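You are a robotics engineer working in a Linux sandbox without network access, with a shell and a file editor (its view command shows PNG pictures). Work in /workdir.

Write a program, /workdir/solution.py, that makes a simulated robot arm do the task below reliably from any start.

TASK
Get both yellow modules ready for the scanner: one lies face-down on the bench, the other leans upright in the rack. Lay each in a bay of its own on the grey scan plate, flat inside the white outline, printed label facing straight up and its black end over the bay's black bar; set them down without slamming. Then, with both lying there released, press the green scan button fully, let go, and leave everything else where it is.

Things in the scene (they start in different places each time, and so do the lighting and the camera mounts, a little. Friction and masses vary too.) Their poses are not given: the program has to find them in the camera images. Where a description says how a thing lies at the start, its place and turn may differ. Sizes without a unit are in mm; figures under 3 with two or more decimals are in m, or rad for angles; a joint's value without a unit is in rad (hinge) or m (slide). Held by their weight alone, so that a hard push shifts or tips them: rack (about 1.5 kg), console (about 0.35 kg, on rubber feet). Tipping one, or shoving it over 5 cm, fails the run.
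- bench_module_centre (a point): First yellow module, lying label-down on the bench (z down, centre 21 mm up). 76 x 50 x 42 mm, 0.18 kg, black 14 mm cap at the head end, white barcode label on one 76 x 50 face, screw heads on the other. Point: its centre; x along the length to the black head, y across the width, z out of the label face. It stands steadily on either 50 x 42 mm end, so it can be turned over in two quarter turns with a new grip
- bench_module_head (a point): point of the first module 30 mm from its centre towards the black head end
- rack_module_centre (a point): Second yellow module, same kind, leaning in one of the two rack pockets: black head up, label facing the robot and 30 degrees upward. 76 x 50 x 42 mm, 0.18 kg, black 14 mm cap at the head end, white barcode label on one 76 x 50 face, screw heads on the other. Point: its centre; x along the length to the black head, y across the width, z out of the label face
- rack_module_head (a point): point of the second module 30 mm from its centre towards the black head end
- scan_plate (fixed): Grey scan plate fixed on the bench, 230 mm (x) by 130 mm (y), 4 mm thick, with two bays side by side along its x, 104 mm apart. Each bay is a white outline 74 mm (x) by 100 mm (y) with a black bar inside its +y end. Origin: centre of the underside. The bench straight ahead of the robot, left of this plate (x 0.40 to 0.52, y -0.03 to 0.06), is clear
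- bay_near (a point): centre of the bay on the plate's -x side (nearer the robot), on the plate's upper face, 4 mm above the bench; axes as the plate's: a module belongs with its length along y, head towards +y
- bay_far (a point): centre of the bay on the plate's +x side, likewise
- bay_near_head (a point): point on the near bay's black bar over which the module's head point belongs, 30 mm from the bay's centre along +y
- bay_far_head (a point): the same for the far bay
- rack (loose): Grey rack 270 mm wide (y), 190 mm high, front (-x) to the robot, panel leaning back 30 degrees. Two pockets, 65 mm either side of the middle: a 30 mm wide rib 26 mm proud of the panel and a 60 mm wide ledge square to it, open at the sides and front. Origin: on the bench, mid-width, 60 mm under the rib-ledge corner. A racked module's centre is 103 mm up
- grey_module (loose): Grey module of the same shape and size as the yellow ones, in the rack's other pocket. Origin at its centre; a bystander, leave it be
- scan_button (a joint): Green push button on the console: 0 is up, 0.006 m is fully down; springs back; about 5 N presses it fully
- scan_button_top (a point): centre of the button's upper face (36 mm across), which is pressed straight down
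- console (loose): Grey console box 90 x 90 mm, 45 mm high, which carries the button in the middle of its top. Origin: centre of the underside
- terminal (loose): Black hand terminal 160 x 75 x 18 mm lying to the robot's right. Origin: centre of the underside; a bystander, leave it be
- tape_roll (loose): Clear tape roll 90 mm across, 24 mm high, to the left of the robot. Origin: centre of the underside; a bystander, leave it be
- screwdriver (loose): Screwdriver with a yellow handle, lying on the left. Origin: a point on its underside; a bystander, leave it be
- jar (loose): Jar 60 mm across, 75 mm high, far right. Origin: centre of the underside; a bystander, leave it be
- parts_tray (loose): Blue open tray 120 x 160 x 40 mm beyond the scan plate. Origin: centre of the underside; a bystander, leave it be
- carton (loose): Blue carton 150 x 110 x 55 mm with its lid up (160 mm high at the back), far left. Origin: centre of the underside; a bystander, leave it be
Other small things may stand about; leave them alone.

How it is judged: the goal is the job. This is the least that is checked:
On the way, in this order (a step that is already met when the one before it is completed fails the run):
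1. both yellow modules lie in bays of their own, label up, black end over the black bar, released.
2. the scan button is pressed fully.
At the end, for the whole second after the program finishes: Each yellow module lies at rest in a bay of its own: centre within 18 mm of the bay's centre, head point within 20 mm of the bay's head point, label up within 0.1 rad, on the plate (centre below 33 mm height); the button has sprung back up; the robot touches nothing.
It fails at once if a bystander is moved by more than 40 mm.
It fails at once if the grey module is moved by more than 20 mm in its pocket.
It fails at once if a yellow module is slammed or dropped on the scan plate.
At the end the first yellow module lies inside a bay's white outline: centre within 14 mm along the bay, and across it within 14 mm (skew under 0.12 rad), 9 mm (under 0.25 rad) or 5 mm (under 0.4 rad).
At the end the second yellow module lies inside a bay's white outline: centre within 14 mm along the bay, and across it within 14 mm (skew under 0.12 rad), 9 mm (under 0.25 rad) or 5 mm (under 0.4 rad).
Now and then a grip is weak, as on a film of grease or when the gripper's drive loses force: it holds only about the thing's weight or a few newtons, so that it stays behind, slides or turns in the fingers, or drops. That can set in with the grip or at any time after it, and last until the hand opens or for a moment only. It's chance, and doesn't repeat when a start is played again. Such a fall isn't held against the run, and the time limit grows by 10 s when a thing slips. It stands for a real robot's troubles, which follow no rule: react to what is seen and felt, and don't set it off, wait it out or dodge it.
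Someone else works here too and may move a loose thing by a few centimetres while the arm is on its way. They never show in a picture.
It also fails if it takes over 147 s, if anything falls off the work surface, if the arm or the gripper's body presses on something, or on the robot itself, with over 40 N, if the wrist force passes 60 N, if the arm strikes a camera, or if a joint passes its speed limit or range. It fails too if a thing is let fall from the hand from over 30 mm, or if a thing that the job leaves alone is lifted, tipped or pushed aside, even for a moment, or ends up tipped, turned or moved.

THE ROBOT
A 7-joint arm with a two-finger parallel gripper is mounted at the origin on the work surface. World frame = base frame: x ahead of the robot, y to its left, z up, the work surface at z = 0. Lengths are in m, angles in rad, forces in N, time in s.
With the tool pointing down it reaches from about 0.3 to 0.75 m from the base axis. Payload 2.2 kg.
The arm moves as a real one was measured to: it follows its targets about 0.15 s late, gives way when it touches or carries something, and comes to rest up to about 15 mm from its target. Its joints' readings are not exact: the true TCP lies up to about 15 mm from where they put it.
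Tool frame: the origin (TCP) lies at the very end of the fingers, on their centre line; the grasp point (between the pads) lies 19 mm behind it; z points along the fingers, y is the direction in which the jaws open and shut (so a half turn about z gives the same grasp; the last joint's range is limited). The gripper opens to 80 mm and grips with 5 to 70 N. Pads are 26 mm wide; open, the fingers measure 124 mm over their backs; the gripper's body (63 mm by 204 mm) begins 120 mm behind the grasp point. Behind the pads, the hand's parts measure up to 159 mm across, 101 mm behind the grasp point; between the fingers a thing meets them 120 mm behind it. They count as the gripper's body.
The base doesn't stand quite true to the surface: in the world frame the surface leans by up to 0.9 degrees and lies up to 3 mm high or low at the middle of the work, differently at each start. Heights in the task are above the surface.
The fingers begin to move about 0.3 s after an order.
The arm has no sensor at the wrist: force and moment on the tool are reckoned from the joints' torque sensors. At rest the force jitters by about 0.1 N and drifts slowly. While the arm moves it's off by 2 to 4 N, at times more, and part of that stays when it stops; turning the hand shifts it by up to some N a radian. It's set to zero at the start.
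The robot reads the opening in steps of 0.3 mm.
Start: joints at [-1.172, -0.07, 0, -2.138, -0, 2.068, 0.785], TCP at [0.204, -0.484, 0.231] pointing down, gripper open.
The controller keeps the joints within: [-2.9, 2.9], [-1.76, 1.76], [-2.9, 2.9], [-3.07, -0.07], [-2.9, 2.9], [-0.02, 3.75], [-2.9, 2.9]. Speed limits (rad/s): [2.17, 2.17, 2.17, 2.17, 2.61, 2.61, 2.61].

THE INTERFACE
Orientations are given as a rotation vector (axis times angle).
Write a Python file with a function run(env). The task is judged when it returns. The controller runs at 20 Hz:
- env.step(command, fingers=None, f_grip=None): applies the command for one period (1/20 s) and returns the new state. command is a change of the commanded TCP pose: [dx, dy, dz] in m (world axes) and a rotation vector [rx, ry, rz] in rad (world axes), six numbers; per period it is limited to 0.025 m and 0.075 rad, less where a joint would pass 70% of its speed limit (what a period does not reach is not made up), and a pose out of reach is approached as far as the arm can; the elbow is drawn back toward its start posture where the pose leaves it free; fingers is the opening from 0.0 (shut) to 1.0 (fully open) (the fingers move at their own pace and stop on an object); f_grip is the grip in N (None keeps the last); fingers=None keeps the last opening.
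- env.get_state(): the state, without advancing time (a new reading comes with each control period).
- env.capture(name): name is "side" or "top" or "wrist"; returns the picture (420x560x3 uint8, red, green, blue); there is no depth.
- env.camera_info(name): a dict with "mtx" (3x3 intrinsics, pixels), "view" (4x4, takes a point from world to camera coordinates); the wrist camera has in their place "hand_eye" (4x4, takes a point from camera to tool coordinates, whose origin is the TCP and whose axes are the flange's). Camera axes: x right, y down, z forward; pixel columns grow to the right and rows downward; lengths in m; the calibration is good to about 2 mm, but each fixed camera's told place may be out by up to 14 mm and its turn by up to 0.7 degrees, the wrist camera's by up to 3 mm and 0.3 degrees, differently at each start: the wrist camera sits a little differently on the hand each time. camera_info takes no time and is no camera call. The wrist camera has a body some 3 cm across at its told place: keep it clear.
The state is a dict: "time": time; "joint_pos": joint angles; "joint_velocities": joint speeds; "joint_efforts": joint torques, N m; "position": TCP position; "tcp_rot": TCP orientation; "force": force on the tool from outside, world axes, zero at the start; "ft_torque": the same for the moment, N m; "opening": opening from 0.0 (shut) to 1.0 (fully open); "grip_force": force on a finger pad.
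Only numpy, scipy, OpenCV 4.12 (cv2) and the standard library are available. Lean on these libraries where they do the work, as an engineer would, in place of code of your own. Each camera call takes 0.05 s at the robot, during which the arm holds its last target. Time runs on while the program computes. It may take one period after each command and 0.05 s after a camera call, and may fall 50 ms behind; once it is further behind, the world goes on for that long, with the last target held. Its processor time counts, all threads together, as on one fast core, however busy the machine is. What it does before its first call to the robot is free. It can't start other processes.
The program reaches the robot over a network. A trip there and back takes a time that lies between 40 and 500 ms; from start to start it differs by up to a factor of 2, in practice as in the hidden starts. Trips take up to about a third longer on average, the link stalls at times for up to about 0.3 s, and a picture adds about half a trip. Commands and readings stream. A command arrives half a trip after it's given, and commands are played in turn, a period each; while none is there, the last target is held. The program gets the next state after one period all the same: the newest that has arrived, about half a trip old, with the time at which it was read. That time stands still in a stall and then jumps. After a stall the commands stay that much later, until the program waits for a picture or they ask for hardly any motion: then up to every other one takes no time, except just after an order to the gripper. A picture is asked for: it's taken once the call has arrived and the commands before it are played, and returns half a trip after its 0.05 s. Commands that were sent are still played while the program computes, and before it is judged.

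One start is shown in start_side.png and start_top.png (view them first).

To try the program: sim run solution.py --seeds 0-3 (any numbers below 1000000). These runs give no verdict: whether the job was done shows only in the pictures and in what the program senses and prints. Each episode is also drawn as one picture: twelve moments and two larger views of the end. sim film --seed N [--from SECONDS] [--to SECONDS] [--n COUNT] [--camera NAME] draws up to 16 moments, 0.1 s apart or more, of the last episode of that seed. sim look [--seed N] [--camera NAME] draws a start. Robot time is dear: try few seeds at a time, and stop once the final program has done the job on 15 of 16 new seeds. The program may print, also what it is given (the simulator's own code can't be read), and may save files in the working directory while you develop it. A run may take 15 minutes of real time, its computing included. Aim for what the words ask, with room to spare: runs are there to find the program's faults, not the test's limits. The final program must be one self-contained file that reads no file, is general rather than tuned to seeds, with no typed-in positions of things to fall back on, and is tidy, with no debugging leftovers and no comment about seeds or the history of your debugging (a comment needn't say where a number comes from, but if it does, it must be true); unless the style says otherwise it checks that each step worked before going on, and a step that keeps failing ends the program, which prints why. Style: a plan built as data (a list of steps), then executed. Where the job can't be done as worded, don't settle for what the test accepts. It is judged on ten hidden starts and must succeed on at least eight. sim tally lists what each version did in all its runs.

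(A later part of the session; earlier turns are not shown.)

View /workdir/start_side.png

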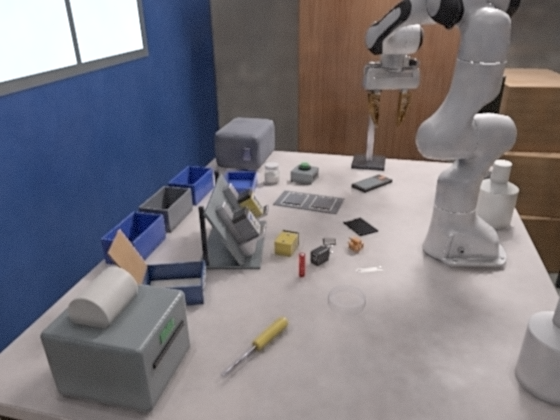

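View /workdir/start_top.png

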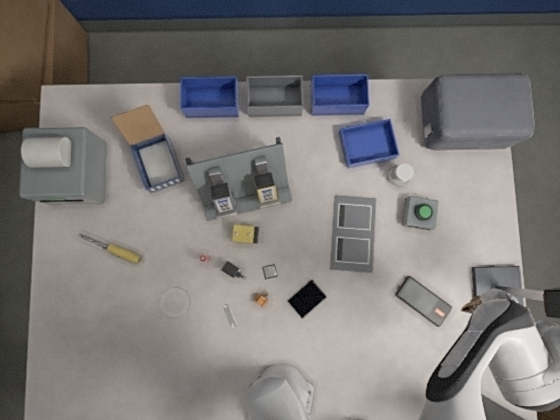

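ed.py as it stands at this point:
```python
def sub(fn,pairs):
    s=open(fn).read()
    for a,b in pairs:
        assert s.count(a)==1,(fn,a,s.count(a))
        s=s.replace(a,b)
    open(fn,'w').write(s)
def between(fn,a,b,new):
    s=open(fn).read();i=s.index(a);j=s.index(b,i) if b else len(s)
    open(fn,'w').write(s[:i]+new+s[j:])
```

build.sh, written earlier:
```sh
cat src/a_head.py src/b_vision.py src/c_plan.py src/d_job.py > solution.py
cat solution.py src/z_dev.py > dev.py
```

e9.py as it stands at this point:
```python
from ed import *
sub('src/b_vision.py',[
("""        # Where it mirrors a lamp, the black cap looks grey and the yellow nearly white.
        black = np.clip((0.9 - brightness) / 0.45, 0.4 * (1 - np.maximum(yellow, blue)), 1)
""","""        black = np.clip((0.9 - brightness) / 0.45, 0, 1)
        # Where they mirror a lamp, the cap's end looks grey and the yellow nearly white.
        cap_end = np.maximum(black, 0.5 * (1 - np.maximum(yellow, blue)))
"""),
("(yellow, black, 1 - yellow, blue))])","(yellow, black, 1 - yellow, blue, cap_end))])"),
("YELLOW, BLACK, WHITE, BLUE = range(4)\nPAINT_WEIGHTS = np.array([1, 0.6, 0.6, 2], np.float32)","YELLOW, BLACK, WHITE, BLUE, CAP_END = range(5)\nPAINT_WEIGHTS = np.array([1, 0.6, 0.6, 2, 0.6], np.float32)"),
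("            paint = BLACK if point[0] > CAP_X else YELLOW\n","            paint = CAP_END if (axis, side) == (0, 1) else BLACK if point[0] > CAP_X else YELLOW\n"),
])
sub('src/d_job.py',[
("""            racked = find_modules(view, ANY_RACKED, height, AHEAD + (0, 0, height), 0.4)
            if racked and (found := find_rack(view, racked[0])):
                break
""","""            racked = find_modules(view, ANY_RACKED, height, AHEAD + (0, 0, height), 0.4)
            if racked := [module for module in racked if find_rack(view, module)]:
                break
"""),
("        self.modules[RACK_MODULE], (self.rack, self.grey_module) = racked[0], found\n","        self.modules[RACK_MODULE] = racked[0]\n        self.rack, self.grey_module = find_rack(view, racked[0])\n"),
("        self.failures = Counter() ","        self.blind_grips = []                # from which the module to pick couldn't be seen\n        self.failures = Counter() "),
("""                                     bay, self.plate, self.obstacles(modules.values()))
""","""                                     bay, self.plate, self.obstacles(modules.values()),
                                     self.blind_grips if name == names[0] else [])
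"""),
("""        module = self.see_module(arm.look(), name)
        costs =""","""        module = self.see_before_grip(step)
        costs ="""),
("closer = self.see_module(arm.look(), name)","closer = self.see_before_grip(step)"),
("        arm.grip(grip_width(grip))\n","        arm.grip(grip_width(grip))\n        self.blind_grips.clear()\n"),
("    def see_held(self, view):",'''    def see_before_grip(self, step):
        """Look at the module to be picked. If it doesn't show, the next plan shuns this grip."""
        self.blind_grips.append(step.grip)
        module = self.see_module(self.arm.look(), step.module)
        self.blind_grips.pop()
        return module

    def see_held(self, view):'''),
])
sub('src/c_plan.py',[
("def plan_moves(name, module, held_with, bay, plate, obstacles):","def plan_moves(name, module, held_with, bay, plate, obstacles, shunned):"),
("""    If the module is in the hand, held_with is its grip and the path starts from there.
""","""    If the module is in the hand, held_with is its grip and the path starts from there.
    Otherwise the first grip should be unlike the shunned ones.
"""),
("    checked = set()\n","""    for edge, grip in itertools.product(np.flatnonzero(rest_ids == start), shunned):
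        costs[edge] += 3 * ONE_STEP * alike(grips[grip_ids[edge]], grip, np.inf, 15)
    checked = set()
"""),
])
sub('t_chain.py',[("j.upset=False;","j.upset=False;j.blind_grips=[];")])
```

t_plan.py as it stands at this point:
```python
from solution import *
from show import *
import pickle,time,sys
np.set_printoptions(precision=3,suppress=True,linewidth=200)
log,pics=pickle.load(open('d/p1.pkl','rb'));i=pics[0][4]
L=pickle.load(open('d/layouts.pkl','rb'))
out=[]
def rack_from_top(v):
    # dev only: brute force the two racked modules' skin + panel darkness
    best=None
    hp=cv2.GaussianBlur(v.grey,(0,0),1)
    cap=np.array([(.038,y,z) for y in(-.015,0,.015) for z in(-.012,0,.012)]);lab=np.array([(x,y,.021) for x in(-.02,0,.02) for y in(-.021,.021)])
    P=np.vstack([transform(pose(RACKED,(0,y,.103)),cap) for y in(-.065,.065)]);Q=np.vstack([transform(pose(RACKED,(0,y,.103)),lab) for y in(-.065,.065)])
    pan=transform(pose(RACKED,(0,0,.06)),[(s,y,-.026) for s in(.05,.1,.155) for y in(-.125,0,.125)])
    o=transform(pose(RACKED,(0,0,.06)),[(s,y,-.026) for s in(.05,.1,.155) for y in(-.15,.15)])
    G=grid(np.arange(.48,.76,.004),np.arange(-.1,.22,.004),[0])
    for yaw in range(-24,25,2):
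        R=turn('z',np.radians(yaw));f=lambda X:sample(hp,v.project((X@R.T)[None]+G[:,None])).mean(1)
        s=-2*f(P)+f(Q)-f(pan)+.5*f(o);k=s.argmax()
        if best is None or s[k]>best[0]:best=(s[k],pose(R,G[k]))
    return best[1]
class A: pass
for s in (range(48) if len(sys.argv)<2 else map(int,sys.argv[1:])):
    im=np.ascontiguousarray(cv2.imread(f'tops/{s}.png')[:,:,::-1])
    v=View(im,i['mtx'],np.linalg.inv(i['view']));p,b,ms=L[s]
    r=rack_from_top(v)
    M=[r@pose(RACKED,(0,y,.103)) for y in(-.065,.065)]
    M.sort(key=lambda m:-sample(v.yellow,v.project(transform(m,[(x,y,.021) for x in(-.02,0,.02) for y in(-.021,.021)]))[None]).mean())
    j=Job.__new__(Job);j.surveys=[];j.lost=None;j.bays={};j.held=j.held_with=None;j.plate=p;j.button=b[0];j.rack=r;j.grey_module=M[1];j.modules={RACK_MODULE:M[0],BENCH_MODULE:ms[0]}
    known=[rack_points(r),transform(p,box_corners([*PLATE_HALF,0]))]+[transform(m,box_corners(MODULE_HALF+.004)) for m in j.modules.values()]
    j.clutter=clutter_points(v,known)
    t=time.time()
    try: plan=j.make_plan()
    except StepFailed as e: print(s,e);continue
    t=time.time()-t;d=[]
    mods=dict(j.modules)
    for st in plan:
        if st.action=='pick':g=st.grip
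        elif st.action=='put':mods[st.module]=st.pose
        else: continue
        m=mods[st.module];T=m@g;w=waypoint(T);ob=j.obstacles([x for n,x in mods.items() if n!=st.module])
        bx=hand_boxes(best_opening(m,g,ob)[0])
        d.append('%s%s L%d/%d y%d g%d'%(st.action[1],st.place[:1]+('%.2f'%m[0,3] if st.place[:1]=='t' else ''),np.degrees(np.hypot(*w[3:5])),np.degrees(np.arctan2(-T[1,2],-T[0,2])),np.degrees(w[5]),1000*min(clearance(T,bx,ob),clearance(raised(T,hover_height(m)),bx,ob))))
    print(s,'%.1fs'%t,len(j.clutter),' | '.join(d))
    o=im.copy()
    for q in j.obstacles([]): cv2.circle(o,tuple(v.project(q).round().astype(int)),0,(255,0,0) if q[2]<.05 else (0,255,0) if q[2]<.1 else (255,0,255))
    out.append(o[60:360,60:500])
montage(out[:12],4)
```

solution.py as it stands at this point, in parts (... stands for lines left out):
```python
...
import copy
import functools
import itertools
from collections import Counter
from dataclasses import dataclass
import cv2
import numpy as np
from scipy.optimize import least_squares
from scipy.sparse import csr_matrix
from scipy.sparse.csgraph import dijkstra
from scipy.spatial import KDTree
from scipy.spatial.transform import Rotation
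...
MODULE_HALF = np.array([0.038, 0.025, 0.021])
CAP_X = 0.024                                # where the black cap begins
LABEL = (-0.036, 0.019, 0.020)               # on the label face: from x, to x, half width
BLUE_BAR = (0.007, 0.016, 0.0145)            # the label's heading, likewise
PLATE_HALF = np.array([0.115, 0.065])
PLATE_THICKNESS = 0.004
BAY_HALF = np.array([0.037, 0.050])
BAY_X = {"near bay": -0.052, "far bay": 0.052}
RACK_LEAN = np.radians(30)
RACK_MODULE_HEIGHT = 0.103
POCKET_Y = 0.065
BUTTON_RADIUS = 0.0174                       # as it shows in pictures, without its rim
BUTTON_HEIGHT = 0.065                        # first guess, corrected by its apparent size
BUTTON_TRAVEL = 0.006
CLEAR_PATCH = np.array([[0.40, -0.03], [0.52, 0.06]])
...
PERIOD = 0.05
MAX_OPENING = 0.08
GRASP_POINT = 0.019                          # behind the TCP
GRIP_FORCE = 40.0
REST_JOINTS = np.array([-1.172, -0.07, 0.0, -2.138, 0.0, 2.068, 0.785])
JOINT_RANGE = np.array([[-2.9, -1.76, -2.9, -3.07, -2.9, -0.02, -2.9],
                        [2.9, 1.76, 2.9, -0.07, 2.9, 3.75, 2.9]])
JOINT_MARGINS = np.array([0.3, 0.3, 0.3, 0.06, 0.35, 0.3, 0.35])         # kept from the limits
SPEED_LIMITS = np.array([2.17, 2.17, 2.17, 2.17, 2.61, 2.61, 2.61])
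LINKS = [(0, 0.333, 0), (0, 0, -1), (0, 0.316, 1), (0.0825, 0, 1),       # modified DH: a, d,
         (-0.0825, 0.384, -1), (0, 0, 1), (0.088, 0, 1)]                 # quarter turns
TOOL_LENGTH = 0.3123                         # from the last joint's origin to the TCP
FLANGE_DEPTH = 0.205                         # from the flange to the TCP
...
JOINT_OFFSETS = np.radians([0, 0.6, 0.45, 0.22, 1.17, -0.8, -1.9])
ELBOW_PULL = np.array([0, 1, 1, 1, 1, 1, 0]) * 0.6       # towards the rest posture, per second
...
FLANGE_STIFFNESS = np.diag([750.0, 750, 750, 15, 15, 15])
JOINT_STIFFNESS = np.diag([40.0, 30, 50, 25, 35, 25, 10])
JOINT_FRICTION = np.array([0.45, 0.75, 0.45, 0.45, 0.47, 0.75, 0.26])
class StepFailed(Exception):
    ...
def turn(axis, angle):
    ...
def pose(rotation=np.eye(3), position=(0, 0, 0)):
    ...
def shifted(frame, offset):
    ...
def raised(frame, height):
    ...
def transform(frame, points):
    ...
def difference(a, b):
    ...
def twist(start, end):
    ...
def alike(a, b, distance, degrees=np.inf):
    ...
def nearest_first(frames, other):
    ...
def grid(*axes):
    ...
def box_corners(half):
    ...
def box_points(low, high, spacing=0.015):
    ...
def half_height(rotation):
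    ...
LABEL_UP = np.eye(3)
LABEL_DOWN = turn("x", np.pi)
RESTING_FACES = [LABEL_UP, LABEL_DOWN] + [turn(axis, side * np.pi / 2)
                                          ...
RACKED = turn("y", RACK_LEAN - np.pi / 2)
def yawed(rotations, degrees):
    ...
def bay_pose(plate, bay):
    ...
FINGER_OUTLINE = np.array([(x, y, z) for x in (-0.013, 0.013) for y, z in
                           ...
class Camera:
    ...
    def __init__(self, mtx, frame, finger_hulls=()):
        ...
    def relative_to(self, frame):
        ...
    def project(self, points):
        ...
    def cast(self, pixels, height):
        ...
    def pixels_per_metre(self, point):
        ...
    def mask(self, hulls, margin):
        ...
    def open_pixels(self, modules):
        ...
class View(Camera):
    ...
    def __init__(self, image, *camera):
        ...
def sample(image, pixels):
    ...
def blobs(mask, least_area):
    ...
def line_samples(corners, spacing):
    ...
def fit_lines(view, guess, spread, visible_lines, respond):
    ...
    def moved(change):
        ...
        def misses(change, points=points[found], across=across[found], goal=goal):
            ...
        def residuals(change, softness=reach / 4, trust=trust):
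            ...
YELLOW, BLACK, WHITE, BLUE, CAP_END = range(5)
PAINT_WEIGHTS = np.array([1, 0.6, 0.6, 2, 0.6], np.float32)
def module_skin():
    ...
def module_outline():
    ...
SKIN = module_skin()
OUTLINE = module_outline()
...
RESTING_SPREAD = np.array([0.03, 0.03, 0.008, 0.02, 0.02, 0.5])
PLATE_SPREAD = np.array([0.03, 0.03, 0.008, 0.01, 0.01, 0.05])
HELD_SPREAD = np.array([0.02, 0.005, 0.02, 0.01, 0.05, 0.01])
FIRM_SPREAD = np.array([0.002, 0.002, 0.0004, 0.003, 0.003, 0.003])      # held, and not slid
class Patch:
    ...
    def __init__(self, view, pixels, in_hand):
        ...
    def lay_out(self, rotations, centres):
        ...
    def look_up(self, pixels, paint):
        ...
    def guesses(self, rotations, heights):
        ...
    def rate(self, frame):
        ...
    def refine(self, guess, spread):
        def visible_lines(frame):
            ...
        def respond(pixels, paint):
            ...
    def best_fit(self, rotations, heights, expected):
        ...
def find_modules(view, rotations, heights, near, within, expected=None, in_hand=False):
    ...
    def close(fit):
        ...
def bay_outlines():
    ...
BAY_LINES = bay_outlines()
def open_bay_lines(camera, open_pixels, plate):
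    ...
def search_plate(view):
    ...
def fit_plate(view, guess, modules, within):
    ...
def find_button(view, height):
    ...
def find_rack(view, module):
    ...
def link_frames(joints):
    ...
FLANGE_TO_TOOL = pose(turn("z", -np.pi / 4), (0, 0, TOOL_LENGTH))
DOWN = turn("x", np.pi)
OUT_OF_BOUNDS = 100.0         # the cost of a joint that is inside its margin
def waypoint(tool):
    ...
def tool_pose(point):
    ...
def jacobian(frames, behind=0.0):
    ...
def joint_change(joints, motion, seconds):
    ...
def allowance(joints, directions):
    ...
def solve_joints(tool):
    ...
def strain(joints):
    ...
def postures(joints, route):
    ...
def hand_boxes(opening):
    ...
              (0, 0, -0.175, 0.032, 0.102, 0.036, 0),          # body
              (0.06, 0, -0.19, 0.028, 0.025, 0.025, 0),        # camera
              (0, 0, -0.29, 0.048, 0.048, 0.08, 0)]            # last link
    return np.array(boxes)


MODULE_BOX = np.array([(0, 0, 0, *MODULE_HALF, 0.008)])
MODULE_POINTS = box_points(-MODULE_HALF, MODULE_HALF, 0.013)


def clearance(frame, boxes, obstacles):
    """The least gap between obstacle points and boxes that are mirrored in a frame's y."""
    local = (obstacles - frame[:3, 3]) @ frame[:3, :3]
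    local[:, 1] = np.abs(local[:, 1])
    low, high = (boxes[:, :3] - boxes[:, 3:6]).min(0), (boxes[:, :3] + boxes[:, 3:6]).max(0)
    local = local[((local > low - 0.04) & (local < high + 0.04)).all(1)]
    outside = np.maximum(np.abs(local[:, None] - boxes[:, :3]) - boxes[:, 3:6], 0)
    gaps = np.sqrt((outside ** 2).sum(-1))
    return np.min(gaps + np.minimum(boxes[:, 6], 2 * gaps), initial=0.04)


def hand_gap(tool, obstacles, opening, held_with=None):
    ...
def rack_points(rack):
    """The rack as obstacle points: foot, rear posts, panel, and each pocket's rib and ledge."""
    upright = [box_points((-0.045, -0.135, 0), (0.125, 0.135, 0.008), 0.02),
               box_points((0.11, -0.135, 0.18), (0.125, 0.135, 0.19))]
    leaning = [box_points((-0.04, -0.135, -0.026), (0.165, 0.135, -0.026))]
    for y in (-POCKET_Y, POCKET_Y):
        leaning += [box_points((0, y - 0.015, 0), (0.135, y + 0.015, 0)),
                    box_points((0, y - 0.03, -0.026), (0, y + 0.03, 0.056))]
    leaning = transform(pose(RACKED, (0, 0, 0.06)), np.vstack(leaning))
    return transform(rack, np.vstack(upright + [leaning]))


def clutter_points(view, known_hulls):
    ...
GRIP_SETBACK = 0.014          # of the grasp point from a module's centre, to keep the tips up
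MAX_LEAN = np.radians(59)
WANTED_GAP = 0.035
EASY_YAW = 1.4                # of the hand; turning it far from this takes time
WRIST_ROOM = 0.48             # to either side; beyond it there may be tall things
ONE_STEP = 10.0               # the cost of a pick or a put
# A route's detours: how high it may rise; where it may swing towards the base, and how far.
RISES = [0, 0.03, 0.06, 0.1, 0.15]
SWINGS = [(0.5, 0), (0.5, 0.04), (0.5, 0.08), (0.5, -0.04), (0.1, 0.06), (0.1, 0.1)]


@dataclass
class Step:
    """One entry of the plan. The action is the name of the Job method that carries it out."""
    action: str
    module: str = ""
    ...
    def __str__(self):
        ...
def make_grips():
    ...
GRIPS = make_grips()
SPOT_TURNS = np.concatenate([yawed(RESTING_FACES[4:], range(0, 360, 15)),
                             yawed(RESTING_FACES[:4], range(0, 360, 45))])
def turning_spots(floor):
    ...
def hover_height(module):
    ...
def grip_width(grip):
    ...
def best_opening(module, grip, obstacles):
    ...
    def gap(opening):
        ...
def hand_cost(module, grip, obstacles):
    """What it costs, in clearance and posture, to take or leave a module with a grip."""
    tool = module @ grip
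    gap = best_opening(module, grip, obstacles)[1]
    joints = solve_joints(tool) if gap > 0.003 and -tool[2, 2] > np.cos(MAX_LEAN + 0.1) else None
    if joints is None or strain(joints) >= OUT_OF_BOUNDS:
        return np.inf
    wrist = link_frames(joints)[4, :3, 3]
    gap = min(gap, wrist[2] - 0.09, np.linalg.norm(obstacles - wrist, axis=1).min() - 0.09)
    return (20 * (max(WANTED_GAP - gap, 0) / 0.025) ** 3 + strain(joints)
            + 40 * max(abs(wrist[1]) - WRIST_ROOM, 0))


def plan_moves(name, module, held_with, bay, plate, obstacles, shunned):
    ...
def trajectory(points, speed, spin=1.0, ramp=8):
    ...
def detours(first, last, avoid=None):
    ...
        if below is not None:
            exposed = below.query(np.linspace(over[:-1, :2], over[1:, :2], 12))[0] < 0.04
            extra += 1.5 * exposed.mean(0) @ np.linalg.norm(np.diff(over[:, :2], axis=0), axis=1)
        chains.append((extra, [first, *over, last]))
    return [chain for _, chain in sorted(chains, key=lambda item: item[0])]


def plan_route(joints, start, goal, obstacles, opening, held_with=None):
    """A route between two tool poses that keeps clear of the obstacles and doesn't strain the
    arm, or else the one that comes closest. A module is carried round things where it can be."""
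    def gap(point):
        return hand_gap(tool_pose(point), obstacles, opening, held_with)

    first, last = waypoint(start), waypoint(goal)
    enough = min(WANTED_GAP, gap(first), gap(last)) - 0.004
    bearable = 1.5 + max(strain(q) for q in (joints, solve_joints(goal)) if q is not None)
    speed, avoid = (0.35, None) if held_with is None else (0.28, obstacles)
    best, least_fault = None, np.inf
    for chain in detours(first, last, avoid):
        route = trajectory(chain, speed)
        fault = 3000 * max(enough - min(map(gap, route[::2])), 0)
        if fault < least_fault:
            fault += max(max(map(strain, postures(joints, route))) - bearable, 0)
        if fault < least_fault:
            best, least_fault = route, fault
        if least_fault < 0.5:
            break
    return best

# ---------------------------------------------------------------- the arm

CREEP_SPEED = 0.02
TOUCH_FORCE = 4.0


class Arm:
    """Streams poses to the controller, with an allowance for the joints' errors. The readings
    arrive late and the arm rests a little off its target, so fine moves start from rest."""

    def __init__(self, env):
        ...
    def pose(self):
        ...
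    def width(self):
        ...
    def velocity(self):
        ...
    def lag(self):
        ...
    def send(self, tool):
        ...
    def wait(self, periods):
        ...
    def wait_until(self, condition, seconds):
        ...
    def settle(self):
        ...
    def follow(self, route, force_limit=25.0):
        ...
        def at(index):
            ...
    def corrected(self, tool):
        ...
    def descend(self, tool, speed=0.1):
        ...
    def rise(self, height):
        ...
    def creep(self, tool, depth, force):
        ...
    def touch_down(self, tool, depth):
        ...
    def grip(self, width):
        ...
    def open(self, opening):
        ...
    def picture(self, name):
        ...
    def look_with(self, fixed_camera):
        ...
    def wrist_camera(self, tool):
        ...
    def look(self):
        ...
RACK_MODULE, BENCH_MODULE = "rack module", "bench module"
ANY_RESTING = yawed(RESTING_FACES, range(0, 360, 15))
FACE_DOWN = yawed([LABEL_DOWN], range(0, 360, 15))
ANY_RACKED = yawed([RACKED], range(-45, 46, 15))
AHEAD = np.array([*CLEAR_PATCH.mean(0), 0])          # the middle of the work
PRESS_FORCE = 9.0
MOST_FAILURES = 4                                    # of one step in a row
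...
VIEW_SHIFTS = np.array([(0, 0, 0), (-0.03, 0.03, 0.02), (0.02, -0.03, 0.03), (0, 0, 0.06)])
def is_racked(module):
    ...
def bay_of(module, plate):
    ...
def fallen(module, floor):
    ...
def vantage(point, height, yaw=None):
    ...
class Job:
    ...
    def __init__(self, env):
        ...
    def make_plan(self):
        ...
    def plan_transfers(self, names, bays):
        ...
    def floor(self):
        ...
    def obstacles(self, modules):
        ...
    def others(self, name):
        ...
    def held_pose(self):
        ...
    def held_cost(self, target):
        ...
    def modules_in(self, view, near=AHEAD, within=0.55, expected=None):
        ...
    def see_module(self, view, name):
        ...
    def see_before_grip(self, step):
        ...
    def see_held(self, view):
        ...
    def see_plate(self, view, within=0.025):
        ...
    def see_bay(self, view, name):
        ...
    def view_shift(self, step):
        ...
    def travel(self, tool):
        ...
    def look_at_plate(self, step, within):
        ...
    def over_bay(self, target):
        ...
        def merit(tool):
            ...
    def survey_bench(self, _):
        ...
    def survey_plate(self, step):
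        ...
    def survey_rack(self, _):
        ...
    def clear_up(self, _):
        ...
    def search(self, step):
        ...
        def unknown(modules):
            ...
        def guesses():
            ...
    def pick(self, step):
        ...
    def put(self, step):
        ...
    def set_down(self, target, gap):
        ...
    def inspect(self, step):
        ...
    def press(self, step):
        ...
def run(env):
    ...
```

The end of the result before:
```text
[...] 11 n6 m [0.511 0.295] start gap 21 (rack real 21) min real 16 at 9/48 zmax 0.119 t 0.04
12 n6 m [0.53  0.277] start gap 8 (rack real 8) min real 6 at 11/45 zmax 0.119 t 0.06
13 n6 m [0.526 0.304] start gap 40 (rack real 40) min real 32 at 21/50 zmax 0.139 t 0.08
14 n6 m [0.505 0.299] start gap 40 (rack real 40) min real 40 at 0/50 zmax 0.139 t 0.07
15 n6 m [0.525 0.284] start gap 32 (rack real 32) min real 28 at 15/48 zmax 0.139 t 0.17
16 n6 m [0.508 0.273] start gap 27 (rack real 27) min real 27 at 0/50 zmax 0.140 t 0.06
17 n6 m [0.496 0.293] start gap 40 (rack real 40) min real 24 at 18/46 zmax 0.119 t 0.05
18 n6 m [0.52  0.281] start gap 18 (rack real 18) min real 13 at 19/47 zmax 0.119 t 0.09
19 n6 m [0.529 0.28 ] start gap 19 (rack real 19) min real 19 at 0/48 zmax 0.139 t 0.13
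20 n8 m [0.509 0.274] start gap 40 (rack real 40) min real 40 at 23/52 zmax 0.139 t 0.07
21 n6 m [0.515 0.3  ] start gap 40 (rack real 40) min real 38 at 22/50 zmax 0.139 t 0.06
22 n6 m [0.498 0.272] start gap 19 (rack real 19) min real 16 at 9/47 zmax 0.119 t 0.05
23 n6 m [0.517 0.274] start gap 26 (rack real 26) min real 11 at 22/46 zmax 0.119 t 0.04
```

```bash
cd /workdir && cp solution.py sol_old.py && cat > e1.py <<'E'
from ed import *
f='src/c_plan.py'
sub(f,[('''MODULE_POINTS = box_points(-MODULE_HALF, MODULE_HALF, 0.013)
''','''MODULE_POINTS = box_points(-MODULE_HALF, MODULE_HALF, 0.013)
AMPLE_GAP = 0.045             # enough at speed, when the hand strays from its route
'''),
('''    """The least gap between obstacle points and boxes that are mirrored in a frame's y."""''',
 '''    """The least gap, up to an ample one, between obstacle points and boxes that are mirrored in
    a frame's y."""'''),
("((local > low - 0.04) & (local < high + 0.04))","((local > low - AMPLE_GAP) & (local < high + AMPLE_GAP))"),
("initial=0.04)","initial=AMPLE_GAP)"),
('''    upright = [box_points((-0.045, -0.135, 0), (0.125, 0.135, 0.008), 0.02),
               box_points((0.11, -0.135, 0.18), (0.125, 0.135, 0.19))]
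''','''    upright = [box_points((-0.045, -0.135, 0), (0.125, 0.135, 0.008), 0.02)]
    upright += [box_points((0.11, y, 0), (0.125, y, 0.19)) for y in (-0.135, 0.135)]
'''),
("/ 0.025) ** 3 + strain","/ 0.021) ** 3 + strain"),
("SWINGS = [(0.5, 0), (0.5, 0.04), (0.5, 0.08), (0.5, -0.04), (0.1, 0.06), (0.1, 0.1)]\n",
 "SWINGS = [(0.5, 0), (0.5, 0.04), (0.5, 0.08), (0.5, -0.04), (0.1, 0.06), (0.1, 0.1)]\n"
 "SIDESTEPS = sorted(grid((-0.03, 0, 0.03), (-0.03, 0, 0.03), (0, 0.03), [0], [0], [0]),\n"
 "                   key=np.linalg.norm)\n"),
])
s=open(f).read()
i=s.index('def plan_route')
s=s[:i]+'''def plan_route(joints, start, goal, obstacles, opening, held_with=None):
    """A route between two tool poses that keeps clear of the obstacles and doesn't strain the
    arm, or else the one that comes closest. A module is carried round things where it can be."""
    def gap(point):
        return hand_gap(tool_pose(point), obstacles, opening, held_with)

    def shortfall(point):
        """Only near its ends may a route be as tight as they are."""
        away = np.linalg.norm((point - ends) * (1, 1, 1, 0.15, 0.15, 0.15), axis=1)
        return min(AMPLE_GAP, *end_gaps + 0.3 * away) - 0.004 - gap(point)

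    ends = np.array([waypoint(start), waypoint(goal)])
    end_gaps = np.array([gap(end) for end in ends])
    roomier = [max(end + SIDESTEPS, key=lambda point: min(gap(point), WANTED_GAP)) for end in ends]
    bearable = 1.5 + max(strain(q) for q in (joints, solve_joints(goal)) if q is not None)
    speed, avoid = (0.35, None) if held_with is None else (0.28, obstacles)
    best, least_fault = None, np.inf
    for chain in detours(*roomier, avoid):
        route = trajectory([ends[0], *chain, ends[1]], speed)
        fault = 3000 * max(0, *map(shortfall, route[::2]))
        if fault < least_fault:
            fault += max(max(map(strain, postures(joints, route))) - bearable, 0)
        if fault < least_fault:
            best, least_fault = route, fault
        if least_fault < 0.5:
            break
    return best
'''
open(f,'w').write(s)
E
python e1.py && sh build.sh && OMP_NUM_THREADS=1 python t_clip.py solution d/r_227703894.pkl; export OMP_NUM_THREADS=1; python t_chain.py sol_old 0; python t_chain.py solution 0
```

```text
0 n6 m [0.501 0.27 ] start gap 30 (rack real 30) min real 30 at 0/50 zmax 0.140 t 0.08
1 n6 m [0.531 0.275] start gap 18 (rack real 18) min real 18 at 0/56 zmax 0.139 t 0.24
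2 n6 m [0.502 0.304] start gap 38 (rack real 38) min real 38 at 0/52 zmax 0.139 t 0.13
3 n6 m [0.499 0.304] start gap 32 (rack real 32) min real 32 at 0/52 zmax 0.139 t 0.08
4 n6 m [0.511 0.311] start gap 45 (rack real 45) min real 40 at 22/50 zmax 0.139 t 0.08
5 n6 m [0.524 0.291] start gap 44 (rack real 42) min real 33 at 21/50 zmax 0.139 t 0.19
6 n6 m [0.504 0.285] start gap 32 (rack real 32) min real 32 at 0/50 zmax 0.139 t 0.10
7 n6 m [0.528 0.303] start gap 45 (rack real 45) min real 45 at 0/56 zmax 0.179 t 0.16
8 n6 m [0.532 0.282] start gap 15 (rack real 15) min real 15 at 0/59 zmax 0.179 t 0.23
9 n6 m [0.501 0.295] start gap 45 (rack real 45) min real 45 at 23/50 zmax 0.139 t 0.11
10 n6 m [0.498 0.305] start gap 45 (rack real 45) min real 35 at 17/47 zmax 0.139 t 0.09
11 n6 m [0.511 0.295] start gap 21 (rack real 21) min real 21 at 0/52 zmax 0.139 t 0.07
12 there is no way to a bay that keeps the hand clear
13 n6 m [0.526 0.304] start gap 45 (rack real 45) min real 45 at 0/56 zmax 0.179 t 0.15
14 n6 m [0.505 0.299] start gap 45 (rack real 45) min real 44 at 22/50 zmax 0.139 t 0.09
15 n6 m [0.525 0.284] start gap 32 (rack real 32) min real 32 at 0/50 zmax 0.139 t 0.10
16 n6 m [0.508 0.273] start gap 27 (rack real 27) min real 27 at 0/53 zmax 0.140 t 0.11
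17 n6 m [0.496 0.293] start gap 45 (rack real 45) min real 35 at 16/47 zmax 0.139 t 0.08
18 n6 m [0.52  0.281] start gap 18 (rack real 18) min real 18 at 0/51 zmax 0.139 t 0.10
19 n6 m [0.529 0.28 ] start gap 19 (rack real 19) min real 19 at 0/53 zmax 0.169 t 0.15
20 n8 m [0.509 0.274] start gap 45 (rack real 40) min real 40 at 23/52 zmax 0.139 t 0.09
21 n6 m [0.515 0.3  ] start gap 45 (rack real 45) min real 38 at 22/50 zmax 0.139 t 0.07
22 n6 m [0.498 0.272] start gap 19 (rack real 19) min real 19 at 0/54 zmax 0.140 t 0.14
23 n6 m [0.517 0.274] start gap 26 (rack real 26) min real 26 at 0/50 zmax 0.139 t 0.09
4 n6 q4 13 slack 47 q6 168 q3 106 gap 33 travel 14.4 plan 0.1 route 0.02 exposed 0.6 i L15/176 g38 | un L45/81 g34 | i L44/119 g40 | ut L45/-105 g40 | i L45/75 g40 | uf L44/-98 g28
9 n6 q4 16 slack 43 q6 160 q3 108 gap 32 travel 15.3 plan 0.1 route 0.02 exposed 1.1 i L15/-180 g38 | un L45/97 g40 | i L44/101 g40 | ut L45/-105 g40 | i L45/75 g35 | uf L44/-82 g28
18 n6 q4 17 slack 49 q6 166 q3 108 gap 33 travel 14.3 plan 0.1 route 0.02 exposed 1.1 i L14/164 g38 | un L45/73 g25 | i L45/117 g40 | ut L45/-105 g40 | i L45/75 g40 | uf L44/-106 g28
20 n6 q4 15 slack 56 q6 158 q3 108 gap 38 travel 15.2 plan 0.1 route 0.05 exposed 1.4 i L15/-170 g38 | uf L45/93 g38 | i L44/114 g37 | ut L45/-105 g40 | i L45/75 g40 | un L44/-86 g28
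21 n6 q4 8 slack 28 q6 178 q3 94 gap 32 travel 14.8 plan 2.0 route 0.04 exposed 0.9 i L24/168 g38 | un L34/65 g40 | i L54/87 g39 | ut L35/-45 g15 | i L45/135 g40 | uf L44/-114 g28
26 n6 q4 16 slack 48 q6 158 q3 108 gap 40 travel 14.7 plan 0.1 route 0.02 exposed 0.6 i L15/-170 g38 | un L45/101 g34 | i L44/96 g40 | ut L45/-105 g40 | i L45/75 g38 | uf L44/-78 g28
29 n6 q4 14 slack 23 q6 180 q3 107 gap 32 travel 22.9 plan 0.1 route 0.04 exposed 0.8 i L45/-180 g37 | un L14/89 g40 | i L44/119 g40 | ut L45/-105 g40 | i L45/75 g40 | uf L44/-90 g28
36 n6 q4 11 slack 51 q6 164 q3 106 gap 40 travel 14.8 plan 0.1 route 0.02 exposed 0.8 i L24/162 g38 | un L35/86 g40 | i L44/113 g40 | ut L45/-105 g40 | i L45/75 g40 | uf L44/-94 g28
38 n6 q4 18 slack 53 q6 159 q3 114 gap 40 travel 14.0 plan 0.1 route 0.01 exposed 0.7 i L15/-170 g38 | un L45/86 g30 | i L44/121 g40 | ut L45/-90 g34 | i L45/89 g32 | uf L44/-94 g28
39 n6 q4 12 slack 49 q6 164 q3 106 gap 40 travel 14.5 plan 0.1 route 0.02 exposed 1.1 i L15/168 g38 | un L45/89 g40 | i L44/110 g40 | ut L45/-105 g40 | i L45/75 g40 | uf L44/-90 g28
42 n6 q4 10 slack 48 q6 167 q3 106 gap 38 travel 14.7 plan 0.1 route 0.02 exposed 0.9 i L15/172 g38 | un L45/86 g40 | i L44/118 g40 | ut L45/-105 g40 | i L45/75 g40 | uf L44/-94 g28
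47 n6 q4 13 slack 52 q6 163 q3 107 gap 39 travel 15.1 plan 0.1 route 0.08 exposed 1.1 i L24/168 g38 | uf L35/86 g40 | i L44/99 g33 | ut L45/-105 g40 | i L45/75 g40 | un L44/-94 g28
n,q4,slack,q6,q3,gap,travel,plan,route
[[  6.    8.   22.6 151.7  31.7  23.   13.6   0.1   0.    0.6]
 [  6.   13.2  41.7 154.4  35.1  31.   14.1   0.1   0.    0.6]
 [  6.   18.6  49.4 160.   54.   34.6  14.8   0.1   0.    0.8]
 [  6.   23.5  54.6 170.3 107.5  40.   15.3   1.4   0.1   1.1]
 [  6.   25.5  57.8 180.  113.5  40.   22.9   2.4   0.7   4. ]]
4 n6 q4 13 slack 49 q6 165 q3 108 gap 43 travel 14.8 plan 0.1 route 0.04 exposed 0.6 i L15/176 g38 | un L45/81 g34 | i L44/119 g45 | ut L45/-105 g45 | i L54/75 g36 | uf L35/-98 g30
9 n6 q4 16 slack 43 q6 159 q3 108 gap 41 travel 15.6 plan 0.2 route 0.05 exposed 0.8 i L15/-180 g38 | un L45/97 g45 | i L44/101 g41 | ut L45/-105 g45 | i L45/75 g35 | uf L44/-82 g28
16 n6 q4 18 slack 38 q6 177 q3 35 gap 38 travel 14.7 plan 2.6 route 0.04 exposed 0.9 i L24/174 g38 | uf L35/86 g45 | i L35/-114 g24 | ut L54/119 g26 | i L34/-60 g31 | un L54/86 g24
18 n6 q4 17 slack 41 q6 174 q3 109 gap 40 travel 14.6 plan 0.1 route 0.06 exposed 0.8 i L24/164 g38 | un L34/73 g45 | i L45/117 g45 | ut L45/-105 g45 | i L54/75 g37 | uf L34/-106 g30
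20 n6 q4 15 slack 56 q6 158 q3 108 gap 42 travel 15.2 plan 0.1 route 0.05 exposed 1.3 i L15/-170 g38 | uf L45/93 g38 | i L44/114 g37 | ut L45/-105 g45 | i L45/75 g40 | un L44/-86 g28
21 n6 q4 5 slack 28 q6 178 q3 100 gap 39 travel 15.3 plan 2.0 route 0.12 exposed 0.9 i L24/168 g38 | un L34/65 g45 | i L54/87 g39 | ut L35/-45 g15 | i L54/135 g45 | uf L34/-114 g30
26 n6 q4 16 slack 48 q6 158 q3 108 gap 42 travel 14.7 plan 0.1 route 0.03 exposed 0.6 i L15/-170 g38 | un L45/101 g34 | i L44/96 g45 | ut L45/-105 g45 | i L45/75 g38 | uf L44/-78 g28
29 n6 q4 14 slack 22 q6 177 q3 107 gap 43 travel 23.1 plan 0.2 route 0.10 exposed 2.0 i L45/-180 g37 | un L14/89 g45 | i L44/119 g41 | ut L45/-105 g45 | i L45/75 g41 | uf L44/-90 g28
36 n6 q4 11 slack 51 q6 164 q3 106 gap 42 travel 14.9 plan 0.1 route 0.02 exposed 0.8 i L24/162 g38 | un L35/86 g45 | i L44/113 g45 | ut L45/-105 g45 | i L54/75 g45 | uf L34/-94 g30
38 n6 q4 18 slack 53 q6 159 q3 114 gap 41 travel 14.0 plan 0.2 route 0.03 exposed 0.7 i L15/-170 g38 | un L45/86 g30 | i L44/121 g45 | ut L45/-90 g34 | i L45/89 g32 | uf L44/-94 g28
39 n6 q4 12 slack 51 q6 164 q3 106 gap 41 travel 14.6 plan 0.1 route 0.03 exposed 1.1 i L15/168 g38 | un L45/89 g45 | i L44/110 g45 | ut L45/-105 g45 | i L54/75 g43 | uf L35/-90 g30
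42 n6 q4 10 slack 48 q6 167 q3 106 gap 42 travel 14.7 plan 0.1 route 0.04 exposed 0.8 i L15/172 g38 | un L45/86 g45 | i L44/118 g45 | ut L45/-105 g45 | i L54/75 g45 | uf L34/-94 g30
47 n6 q4 13 slack 52 q6 163 q3 107 gap 42 travel 15.1 plan 0.1 route 0.02 exposed 0.6 i L24/168 g38 | un L35/86 g45 | i L44/99 g33 | ut L45/-105 g45 | i L54/75 g39 | uf L34/-94 g30
n,q4,slack,q6,q3,gap,travel,plan,route
[[  6.    5.5  21.7 152.2  26.1  25.7  13.7   0.1   0.    0.6]
 [  6.   13.2  40.6 154.4  35.4  38.   14.2   0.1   0.    0.6]
 [  6.   18.6  49.1 160.4  57.9  41.5  14.8   0.2   0.    0.8]
 [  6.   23.5  55.8 172.2 107.7  43.   15.7   1.8   0.1   1.2]
 [  6.   25.5  58.8 177.5 113.5  44.5  23.9   2.6   0.5   4.2]]
```

```bash
cd /workdir && cat > t_12.py <<'E'
import sys,pickle
from solution import *
np.set_printoptions(precision=0,suppress=True,linewidth=200)
log,pics,marks=pickle.load(open('d/r_227703894.pkl','rb'))
J=[m for m in marks if m[0]=='plan'][-1][4]
for s in (12,8):
  rng=np.random.default_rng(s)
  j=Job.__new__(Job);j.__dict__.update(copy.deepcopy(J));j.bays={RACK_MODULE:'near bay'};j.modules[RACK_MODULE]=bay_pose(j.plate,'near bay')
  m=j.modules[BENCH_MODULE];m=pose(turn('z',rng.uniform(-.25,.25))@m[:3,:3],m[:3,3]+(*rng.uniform(-.022,.022,2),0));j.modules[BENCH_MODULE]=m
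  ob=j.obstacles(j.others(BENCH_MODULE));R=rack_points(j.rack)
  print(np.degrees(np.arctan2(m[1,0],m[0,0])),clearance(m,MODULE_BOX,R)*1e3)
  for g in GRIPS:
    T=m@g
    if -T[2,2]>np.cos(MAX_LEAN) and abs(T[2,1])<.3:
        op,gap=best_opening(m,g,ob);B=hand_boxes(op);q=solve_joints(T)
        print('L%d/%d yaw %d'%(np.degrees(np.arccos(-T[2,2])),np.degrees(np.arctan2(-T[1,2],-T[0,2])),np.degrees(waypoint(T)[5])),op,np.array([clearance(T,B[i:i+1],R)*1e3 for i in range(len(B))]),'clutter %.0f'%(1e3*clearance(T,B,j.clutter)),'gap %.0f'%(1e3*gap),None if q is None else round(strain(q),1),round(hand_cost(m,g,ob),1))
E
python t_12.py
```

```text
-139.5571262114957 28.434134073872162
L55/-139 yaw 220 0.08 [26.  0.  6. 18.  0.  0.  0.  0. 45. 45.] clutter 0 gap 0 209.8 inf
L45/-138 yaw 220 0.08 [25.  0.  0. 18.  6. 13.  2.  2. 45. 45.] clutter 22 gap 0 503.8 inf
L35/-138 yaw 220 0.08 [25.  0.  0. 19. 25. 33. 20. 21. 45. 45.] clutter 38 gap 0 258.8 inf
L25/-138 yaw 220 0.08 [26.  4.  0. 12. 26. 36. 30. 18. 45. 45.] clutter 45 gap 0 146.7 inf
L15/-136 yaw 220 0.08 [26.  7.  0.  0. 17. 30. 26. 17. 45. 45.] clutter 45 gap 0 112.1 inf
L5/-131 yaw 220 0.08 [26. 10.  0.  0.  4. 21. 11.  6. 45. 45.] clutter 45 gap 0 105.1 inf
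L4/31 yaw 220 0.08 [27. 20.  6.  0.  0.  0.  3.  0. 45. 45.] clutter 45 gap 0 103.0 inf
L14/37 yaw 220 0.08 [28. 25. 19. 13.  3.  0.  3.  0. 45. 45.] clutter 45 gap 0 2.2 inf
L24/38 yaw 220 0.08 [29. 29. 28. 28. 27. 27.  8.  0. 45. 45.] clutter 45 gap 0 1.8 inf
L34/39 yaw 220 0.08 [30. 33. 35. 39. 34. 33. 21.  0. 45. 45.] clutter 26 gap 0 2.0 inf
L44/39 yaw 220 0.08 [30. 35. 42. 40. 34. 35. 24.  8. 45. 45.] clutter 20 gap 8 None inf
L54/39 yaw 220 0.08 [30. 36. 42. 40. 34. 39. 32. 24. 45. 45.] clutter 11 gap 11 None inf
L54/39 yaw 40 0.08 [30. 36. 42. 40. 34. 39. 32. 24. 45. 45.] clutter 1 gap 1 None inf
L44/39 yaw 40 0.08 [30. 35. 42. 40. 34. 35. 24.  8. 45. 45.] clutter 20 gap 8 None inf
L34/39 yaw 40 0.08 [30. 33. 35. 39. 34. 33. 21.  0. 45. 45.] clutter 26 gap 0 0.0 inf
L24/38 yaw 40 0.08 [29. 29. 28. 28. 27. 27.  8.  0. 45. 45.] clutter 45 gap 0 0.0 inf
L14/37 yaw 40 0.08 [28. 25. 19. 13.  3.  0.  3.  0. 45. 45.] clutter 45 gap 0 0.0 inf
L4/31 yaw 40 0.08 [27. 20.  6.  0.  0.  0.  3.  0. 45. 45.] clutter 45 gap 0 0.0 inf
L5/-131 yaw 40 0.08 [26. 10.  0.  0.  4. 21. 11.  6. 45. 45.] clutter 45 gap 0 0.0 inf
L15/-136 yaw 40 0.08 [26.  7.  0.  0. 17. 30. 26. 17. 45. 45.] clutter 45 gap 0 0.7 inf
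L25/-138 yaw 40 0.08 [26.  4.  0. 12. 26. 36. 30. 18. 45. 45.] clutter 45 gap 0 5.1 inf
L35/-138 yaw 40 0.08 [25.  0.  0. 19. 25. 33. 20. 21. 45. 45.] clutter 45 gap 0 120.6 inf
L45/-138 yaw 40 0.08 [25.  0.  0. 18.  6. 13.  2.  2. 45. 45.] clutter 22 gap 0 1.4 inf
L55/-139 yaw 40 0.08 [26.  0.  6. 18.  0.  0.  0.  0. 45. 45.] clutter 0 gap 0 209.8 inf
-137.37565190198927 32.88567474864661
L55/-136 yaw 222 0.08 [30.  8.  0. 21.  0.  0.  0.  0. 45. 45.] clutter 1 gap 0 367.4 inf
L45/-136 yaw 222 0.08 [31.  5.  0. 14. 16. 20.  5.  2. 45. 45.] clutter 25 gap 0 496.9 inf
L35/-136 yaw 222 0.08 [31.  6.  0. 11. 28. 34. 25. 22. 45. 45.] clutter 38 gap 0 401.8 inf
L25/-135 yaw 222 0.08 [31. 19.  0.  0. 20. 35. 30. 18. 45. 45.] clutter 45 gap 0 151.8 inf
L15/-134 yaw 222 0.08 [31. 18.  0.  0. 15. 27. 22. 17. 45. 45.] clutter 45 gap 0 114.7 inf
L5/-129 yaw 222 0.08 [31. 23.  8.  0.  0.  2.  7.  2. 45. 45.] clutter 45 gap 0 106.4 inf
L4/33 yaw 222 0.08 [31. 27. 18.  1.  0.  1.  6.  0. 45. 45.] clutter 45 gap 0 103.8 inf
L14/39 yaw 222 0.08 [32. 32. 27. 23. 19. 16.  6.  0. 45. 45.] clutter 45 gap 0 102.7 inf
L24/41 yaw 222 0.08 [33. 36. 36. 35. 35. 35. 17.  2. 45. 45.] clutter 45 gap 2 2.3 inf
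L34/41 yaw 222 0.08 [35. 39. 42. 44. 38. 38. 27.  5. 45. 45.] clutter 27 gap 5 102.5 inf
L44/41 yaw 222 0.08 [36. 42. 45. 44. 39. 42. 33. 18. 45. 45.] clutter 25 gap 18 None inf
L54/42 yaw 223 0.08 [36. 43. 45. 45. 40. 45. 41. 34. 45. 45.] clutter 10 gap 10 None inf
L54/42 yaw 43 0.08 [36. 43. 45. 45. 40. 45. 41. 34. 45. 45.] clutter 0 gap 0 None inf
L44/41 yaw 42 0.08 [36. 42. 45. 44. 39. 42. 33. 18. 45. 45.] clutter 15 gap 15 None inf
L34/41 yaw 42 0.08 [35. 39. 42. 44. 38. 38. 27.  5. 45. 45.] clutter 27 gap 5 0.0 55.9
L24/41 yaw 42 0.08 [33. 36. 36. 35. 35. 35. 17.  2. 45. 45.] clutter 45 gap 2 0.0 inf
L14/39 yaw 42 0.08 [32. 32. 27. 23. 19. 16.  6.  0. 45. 45.] clutter 45 gap 0 0.0 inf
L4/33 yaw 42 0.08 [31. 27. 18.  1.  0.  1.  6.  0. 45. 45.] clutter 45 gap 0 0.0 inf
L5/-129 yaw 42 0.08 [31. 23.  8.  0.  0.  2.  7.  2. 45. 45.] clutter 45 gap 0 0.0 inf
L15/-134 yaw 42 0.08 [31. 18.  0.  0. 15. 27. 22. 17. 45. 45.] clutter 45 gap 0 0.6 inf
L25/-135 yaw 42 0.08 [31. 19.  0.  0. 20. 35. 30. 18. 45. 45.] clutter 45 gap 0 4.7 inf
L35/-136 yaw 42 0.08 [31.  6.  0. 11. 28. 34. 25. 22. 45. 45.] clutter 45 gap 0 1.4 inf
L45/-136 yaw 42 0.08 [31.  5.  0. 14. 16. 20.  5.  2. 45. 45.] clutter 25 gap 0 0.6 inf
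L55/-136 yaw 42 0.08 [30.  8.  0. 21.  0.  0.  0.  0. 45. 45.] clutter 1 gap 0 177.5 inf
```

```bash
cd /workdir && cat > t_nudge.py <<'E'
# offline: first-pick gap of the bench module after nudges, over the layouts
import sys,importlib,pickle,time
S=importlib.import_module(sys.argv[1]);globals().update({k:v for k,v in vars(S).items() if not k.startswith('__')})
src=open('t_plan.py').read();exec(src[src.index('def rack_from_top'):src.index('class A')])
from multiprocessing import Pool
log,pics=pickle.load(open('d/p1.pkl','rb'));i=pics[0][4];L=pickle.load(open('d/layouts.pkl','rb'))
def one(s):
    rng=np.random.default_rng(s)
    im=np.ascontiguousarray(cv2.imread(f'tops/{s}.png')[:,:,::-1]);v=View(im,i['mtx'],np.linalg.inv(i['view']));p,b,ms=L[s]
    r=rack_from_top(v);M=[r@pose(RACKED,(0,y,.103)) for y in(-.065,.065)]
    M.sort(key=lambda m:-sample(v.yellow,v.project(transform(m,[(x,y,.021) for x in(-.02,0,.02) for y in(-.021,.021)]))[None]).mean())
    j=Job.__new__(Job);j.surveys=[];j.upset=False;j.blind_grips=[];j.held=j.held_with=None;j.plate=p;j.button=b[0];j.rack=r;j.grey_module=M[1];j.modules={RACK_MODULE:M[0],BENCH_MODULE:ms[0]}
    j.clutter=clutter_points(v,[rack_points(r),transform(p,box_corners([*PLATE_HALF,0]))]+[transform(m,box_corners(MODULE_HALF+.004)) for m in j.modules.values()])
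    j.bays={RACK_MODULE:'near bay'};j.modules[RACK_MODULE]=bay_pose(p,'near bay');out=[]
    for k in range(6):
        a=k*np.pi/3+rng.uniform(0,1);d=rng.uniform(.015,.03)
        m=pose(turn('z',rng.uniform(-.2,.2))@ms[0][:3,:3],ms[0][:3,3]+(d*np.cos(a),d*np.sin(a),0));j.modules[BENCH_MODULE]=m;j.lost=None
        ob=j.obstacles(j.others(BENCH_MODULE));t=time.time()
        try:
            plan=j.make_plan();x=plan[0];T=m@x.grip if getattr(x,'pose',None) is None else x.pose@x.grip
            out.append((best_opening(T@np.linalg.inv(x.grip),x.grip,ob)[1]*1e3,len(plan),time.time()-t))
        except StepFailed: out.append((-1,0,time.time()-t))
    return out
A=np.array(Pool(4).map(one,[s for s in range(48) if s not in(7,24,28)]))
g=A[...,0].ravel();print(len(g),'none',(g<0).sum(),'<10',(g<10).sum(),'<15',(g<15).sum(),'<20',(g<20).sum(),'<25',(g<25).sum(),'long plans',(A[...,1]>6).sum(),'tmax',A[...,2].max())
print([(k,a[:,0].round().tolist()) for k,a in enumerate(A) if a[:,0].min()<20])
E
OMP_NUM_THREADS=1 python t_nudge.py solution
```

```text
270 none 1 <10 2 <15 4 <20 11 <25 28 long plans 7 tmax 2.7195072174072266
[(2, [32.0, 35.0, 37.0, 27.0, 25.0, 14.0]), (3, [18.0, 39.0, 40.0, 39.0, 19.0, 28.0]), (15, [21.0, 38.0, 38.0, 19.0, 33.0, 13.0]), (21, [35.0, 45.0, 43.0, 34.0, 20.0, 26.0]), (23, [24.0, 30.0, 25.0, 33.0, 45.0, 5.0]), (25, [22.0, 29.0, 30.0, 37.0, 23.0, -1.0]), (28, [24.0, 19.0, 33.0, 45.0, 34.0, 29.0]), (29, [19.0, 19.0, 32.0, 34.0, 21.0, 43.0])]
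```

```bash
cd /workdir && python - <<'E'
from ed import *
sub('src/c_plan.py',[("/ 0.021) ** 3 + strain","/ 0.021) ** 4 + strain")])
E
sh build.sh; export OMP_NUM_THREADS=1; python t_chain.py solution 0; python t_chain.py sol_old 1 | tail -6; python t_chain.py solution 1
```

```text
4 n6 q4 13 slack 49 q6 166 q3 106 gap 44 travel 14.8 plan 0.1 route 0.05 exposed 0.6 i L15/176 g38 | un L45/81 g34 | i L44/119 g45 | ut L45/-105 g45 | i L45/75 g44 | uf L44/-98 g28
9 n6 q4 16 slack 43 q6 159 q3 108 gap 41 travel 15.6 plan 0.1 route 0.06 exposed 0.8 i L15/-180 g38 | un L45/97 g45 | i L44/101 g41 | ut L45/-105 g45 | i L45/75 g35 | uf L44/-82 g28
18 n6 q4 17 slack 49 q6 166 q3 108 gap 40 travel 14.6 plan 0.1 route 0.06 exposed 0.7 i L14/164 g38 | un L45/73 g25 | i L45/117 g45 | ut L45/-105 g45 | i L45/75 g43 | uf L44/-106 g28
20 n6 q4 15 slack 48 q6 158 q3 108 gap 41 travel 15.1 plan 0.1 route 0.06 exposed 1.2 i L15/-170 g38 | un L45/93 g45 | i L44/114 g37 | ut L45/-105 g45 | i L45/75 g40 | uf L44/-86 g28
21 n6 q4 7 slack 28 q6 178 q3 94 gap 39 travel 15.1 plan 2.0 route 0.13 exposed 0.9 i L24/168 g38 | un L34/65 g45 | i L54/87 g39 | ut L35/-45 g15 | i L45/135 g45 | uf L44/-114 g28
26 n6 q4 16 slack 48 q6 158 q3 108 gap 42 travel 14.7 plan 0.1 route 0.03 exposed 0.6 i L15/-170 g38 | un L45/101 g34 | i L44/96 g45 | ut L45/-105 g45 | i L45/75 g38 | uf L44/-78 g28
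29 n6 q4 14 slack 22 q6 177 q3 107 gap 43 travel 23.1 plan 0.1 route 0.10 exposed 2.0 i L45/-180 g37 | un L14/89 g45 | i L44/119 g41 | ut L45/-105 g45 | i L45/75 g41 | uf L44/-90 g28
36 n6 q4 11 slack 51 q6 164 q3 106 gap 42 travel 14.8 plan 0.1 route 0.03 exposed 0.8 i L24/162 g38 | un L35/86 g45 | i L44/113 g45 | ut L45/-105 g45 | i L45/75 g45 | uf L44/-94 g28
38 n6 q4 18 slack 53 q6 159 q3 114 gap 41 travel 14.0 plan 0.1 route 0.03 exposed 0.7 i L15/-170 g38 | un L45/86 g30 | i L44/121 g45 | ut L45/-90 g34 | i L45/89 g32 | uf L44/-94 g28
39 n6 q4 12 slack 49 q6 164 q3 106 gap 41 travel 14.5 plan 0.1 route 0.03 exposed 1.1 i L15/168 g38 | un L45/89 g45 | i L44/110 g45 | ut L45/-105 g45 | i L45/75 g45 | uf L44/-90 g28
42 n6 q4 10 slack 48 q6 167 q3 106 gap 42 travel 14.7 plan 0.1 route 0.05 exposed 0.8 i L15/172 g38 | un L45/86 g45 | i L44/118 g45 | ut L45/-105 g45 | i L45/75 g45 | uf L44/-94 g28
47 n6 q4 13 slack 52 q6 163 q3 107 gap 42 travel 15.1 plan 0.1 route 0.03 exposed 0.6 i L24/168 g38 | un L35/86 g45 | i L44/99 g33 | ut L45/-105 g45 | i L45/75 g44 | uf L44/-94 g28
n,q4,slack,q6,q3,gap,travel,plan,route
[[  6.    7.1  21.7 151.7  29.   25.7  13.7   0.1   0.    0.6]
 [  6.   13.3  41.7 153.7  36.8  37.6  14.3   0.1   0.    0.6]
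 [  6.   18.8  49.1 159.1  51.1  41.3  14.8   0.1   0.    0.8]
 [  6.   23.2  54.5 169.  107.3  43.   15.6   1.6   0.1   1.2]
 [  6.   25.5  56.4 177.5 113.5  44.5  23.1   2.8   1.    4. ]]
n,q4,slack,q6,q3,gap,travel,plan,route
[[  2.    5.2  15.2 136.5  11.9  15.3   6.3   0.    0.    0. ]
 [  2.    9.8  23.5 136.5  15.4  32.1   7.1   0.    0.    0. ]
 [  4.   23.3  49.1 151.5  28.1  40.   11.4   0.    0.    0. ]
 [  4.   25.5  58.2 166.1  67.8  40.   14.5   0.6   0.    0.1]
 [  6.   25.5  67.  199.7 109.   40.   20.8   1.    0.7   0.5]]
0 n4 q4 8 slack 42 q6 173 q3 101 gap 18 travel 13.9 plan 0.7 route 0.04 exposed 0.0 i L35/135 g37 | ut L55/-135 g45 | i L35/-45 g26 | uf L54/-98 g24
3 there is no way to a bay that keeps the hand clear
6 n4 q4 5 slack 31 q6 184 q3 103 gap 45 travel 12.2 plan 0.1 route 0.04 exposed 0.0 i L35/59 g33 | ut L55/-135 g45 | i L54/135 g44 | uf L34/-94 g30
9 n4 q4 12 slack 14 q6 183 q3 116 gap 33 travel 21.0 plan 0.5 route 0.09 exposed 0.0 i L35/0 g19 | ut L55/-119 g29 | i L45/150 g45 | un L44/-82 g28
16 n4 q4 10 slack 32 q6 183 q3 104 gap 41 travel 13.6 plan 0.9 route 0.07 exposed 0.0 i L35/-104 g18 | ut L55/135 g31 | i L54/-135 g45 | uf L34/-94 g30
18 n4 q4 7 slack 31 q6 184 q3 94 gap 44 travel 12.5 plan 0.4 route 0.05 exposed 0.1 i L45/-45 g45 | ut L45/-135 g45 | i L45/135 g45 | uf L44/-106 g28
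23 n4 q4 20 slack 17 q6 142 q3 32 gap 44 travel 14.1 plan 1.0 route 0.04 exposed 0.0 i L44/-30 g33 | ut L45/120 g45 | i L44/30 g33 | un L45/78 g28
25 n4 q4 26 slack 17 q6 149 q3 16 gap 45 travel 14.2 plan 0.1 route 0.70 exposed 0.0 i L44/0 g45 | ut L45/75 g33 | i L54/-15 g28 | un L35/86 g30
43 n4 q4 8 slack 15 q6 200 q3 108 gap 44 travel 14.0 plan 0.5 route 0.35 exposed 0.0 i L44/-180 g45 | ut L45/135 g45 | i L45/-135 g45 | un L45/-78 g28
n,q4,slack,q6,q3,gap,travel,plan,route
[[  2.    5.2  13.6 136.5  11.3  18.    6.3   0.    0.    0. ]
 [  2.    9.   20.3 136.5  15.5  34.5   7.2   0.    0.    0. ]
 [  4.   22.5  48.2 152.8  28.6  43.6  12.3   0.1   0.    0. ]
 [  5.4  25.5  58.4 179.9  98.8  45.   14.9   0.5   0.1   0.1]
 [  6.   25.5  67.  199.7 116.1  45.   21.    1.    0.7   0.5]]
```

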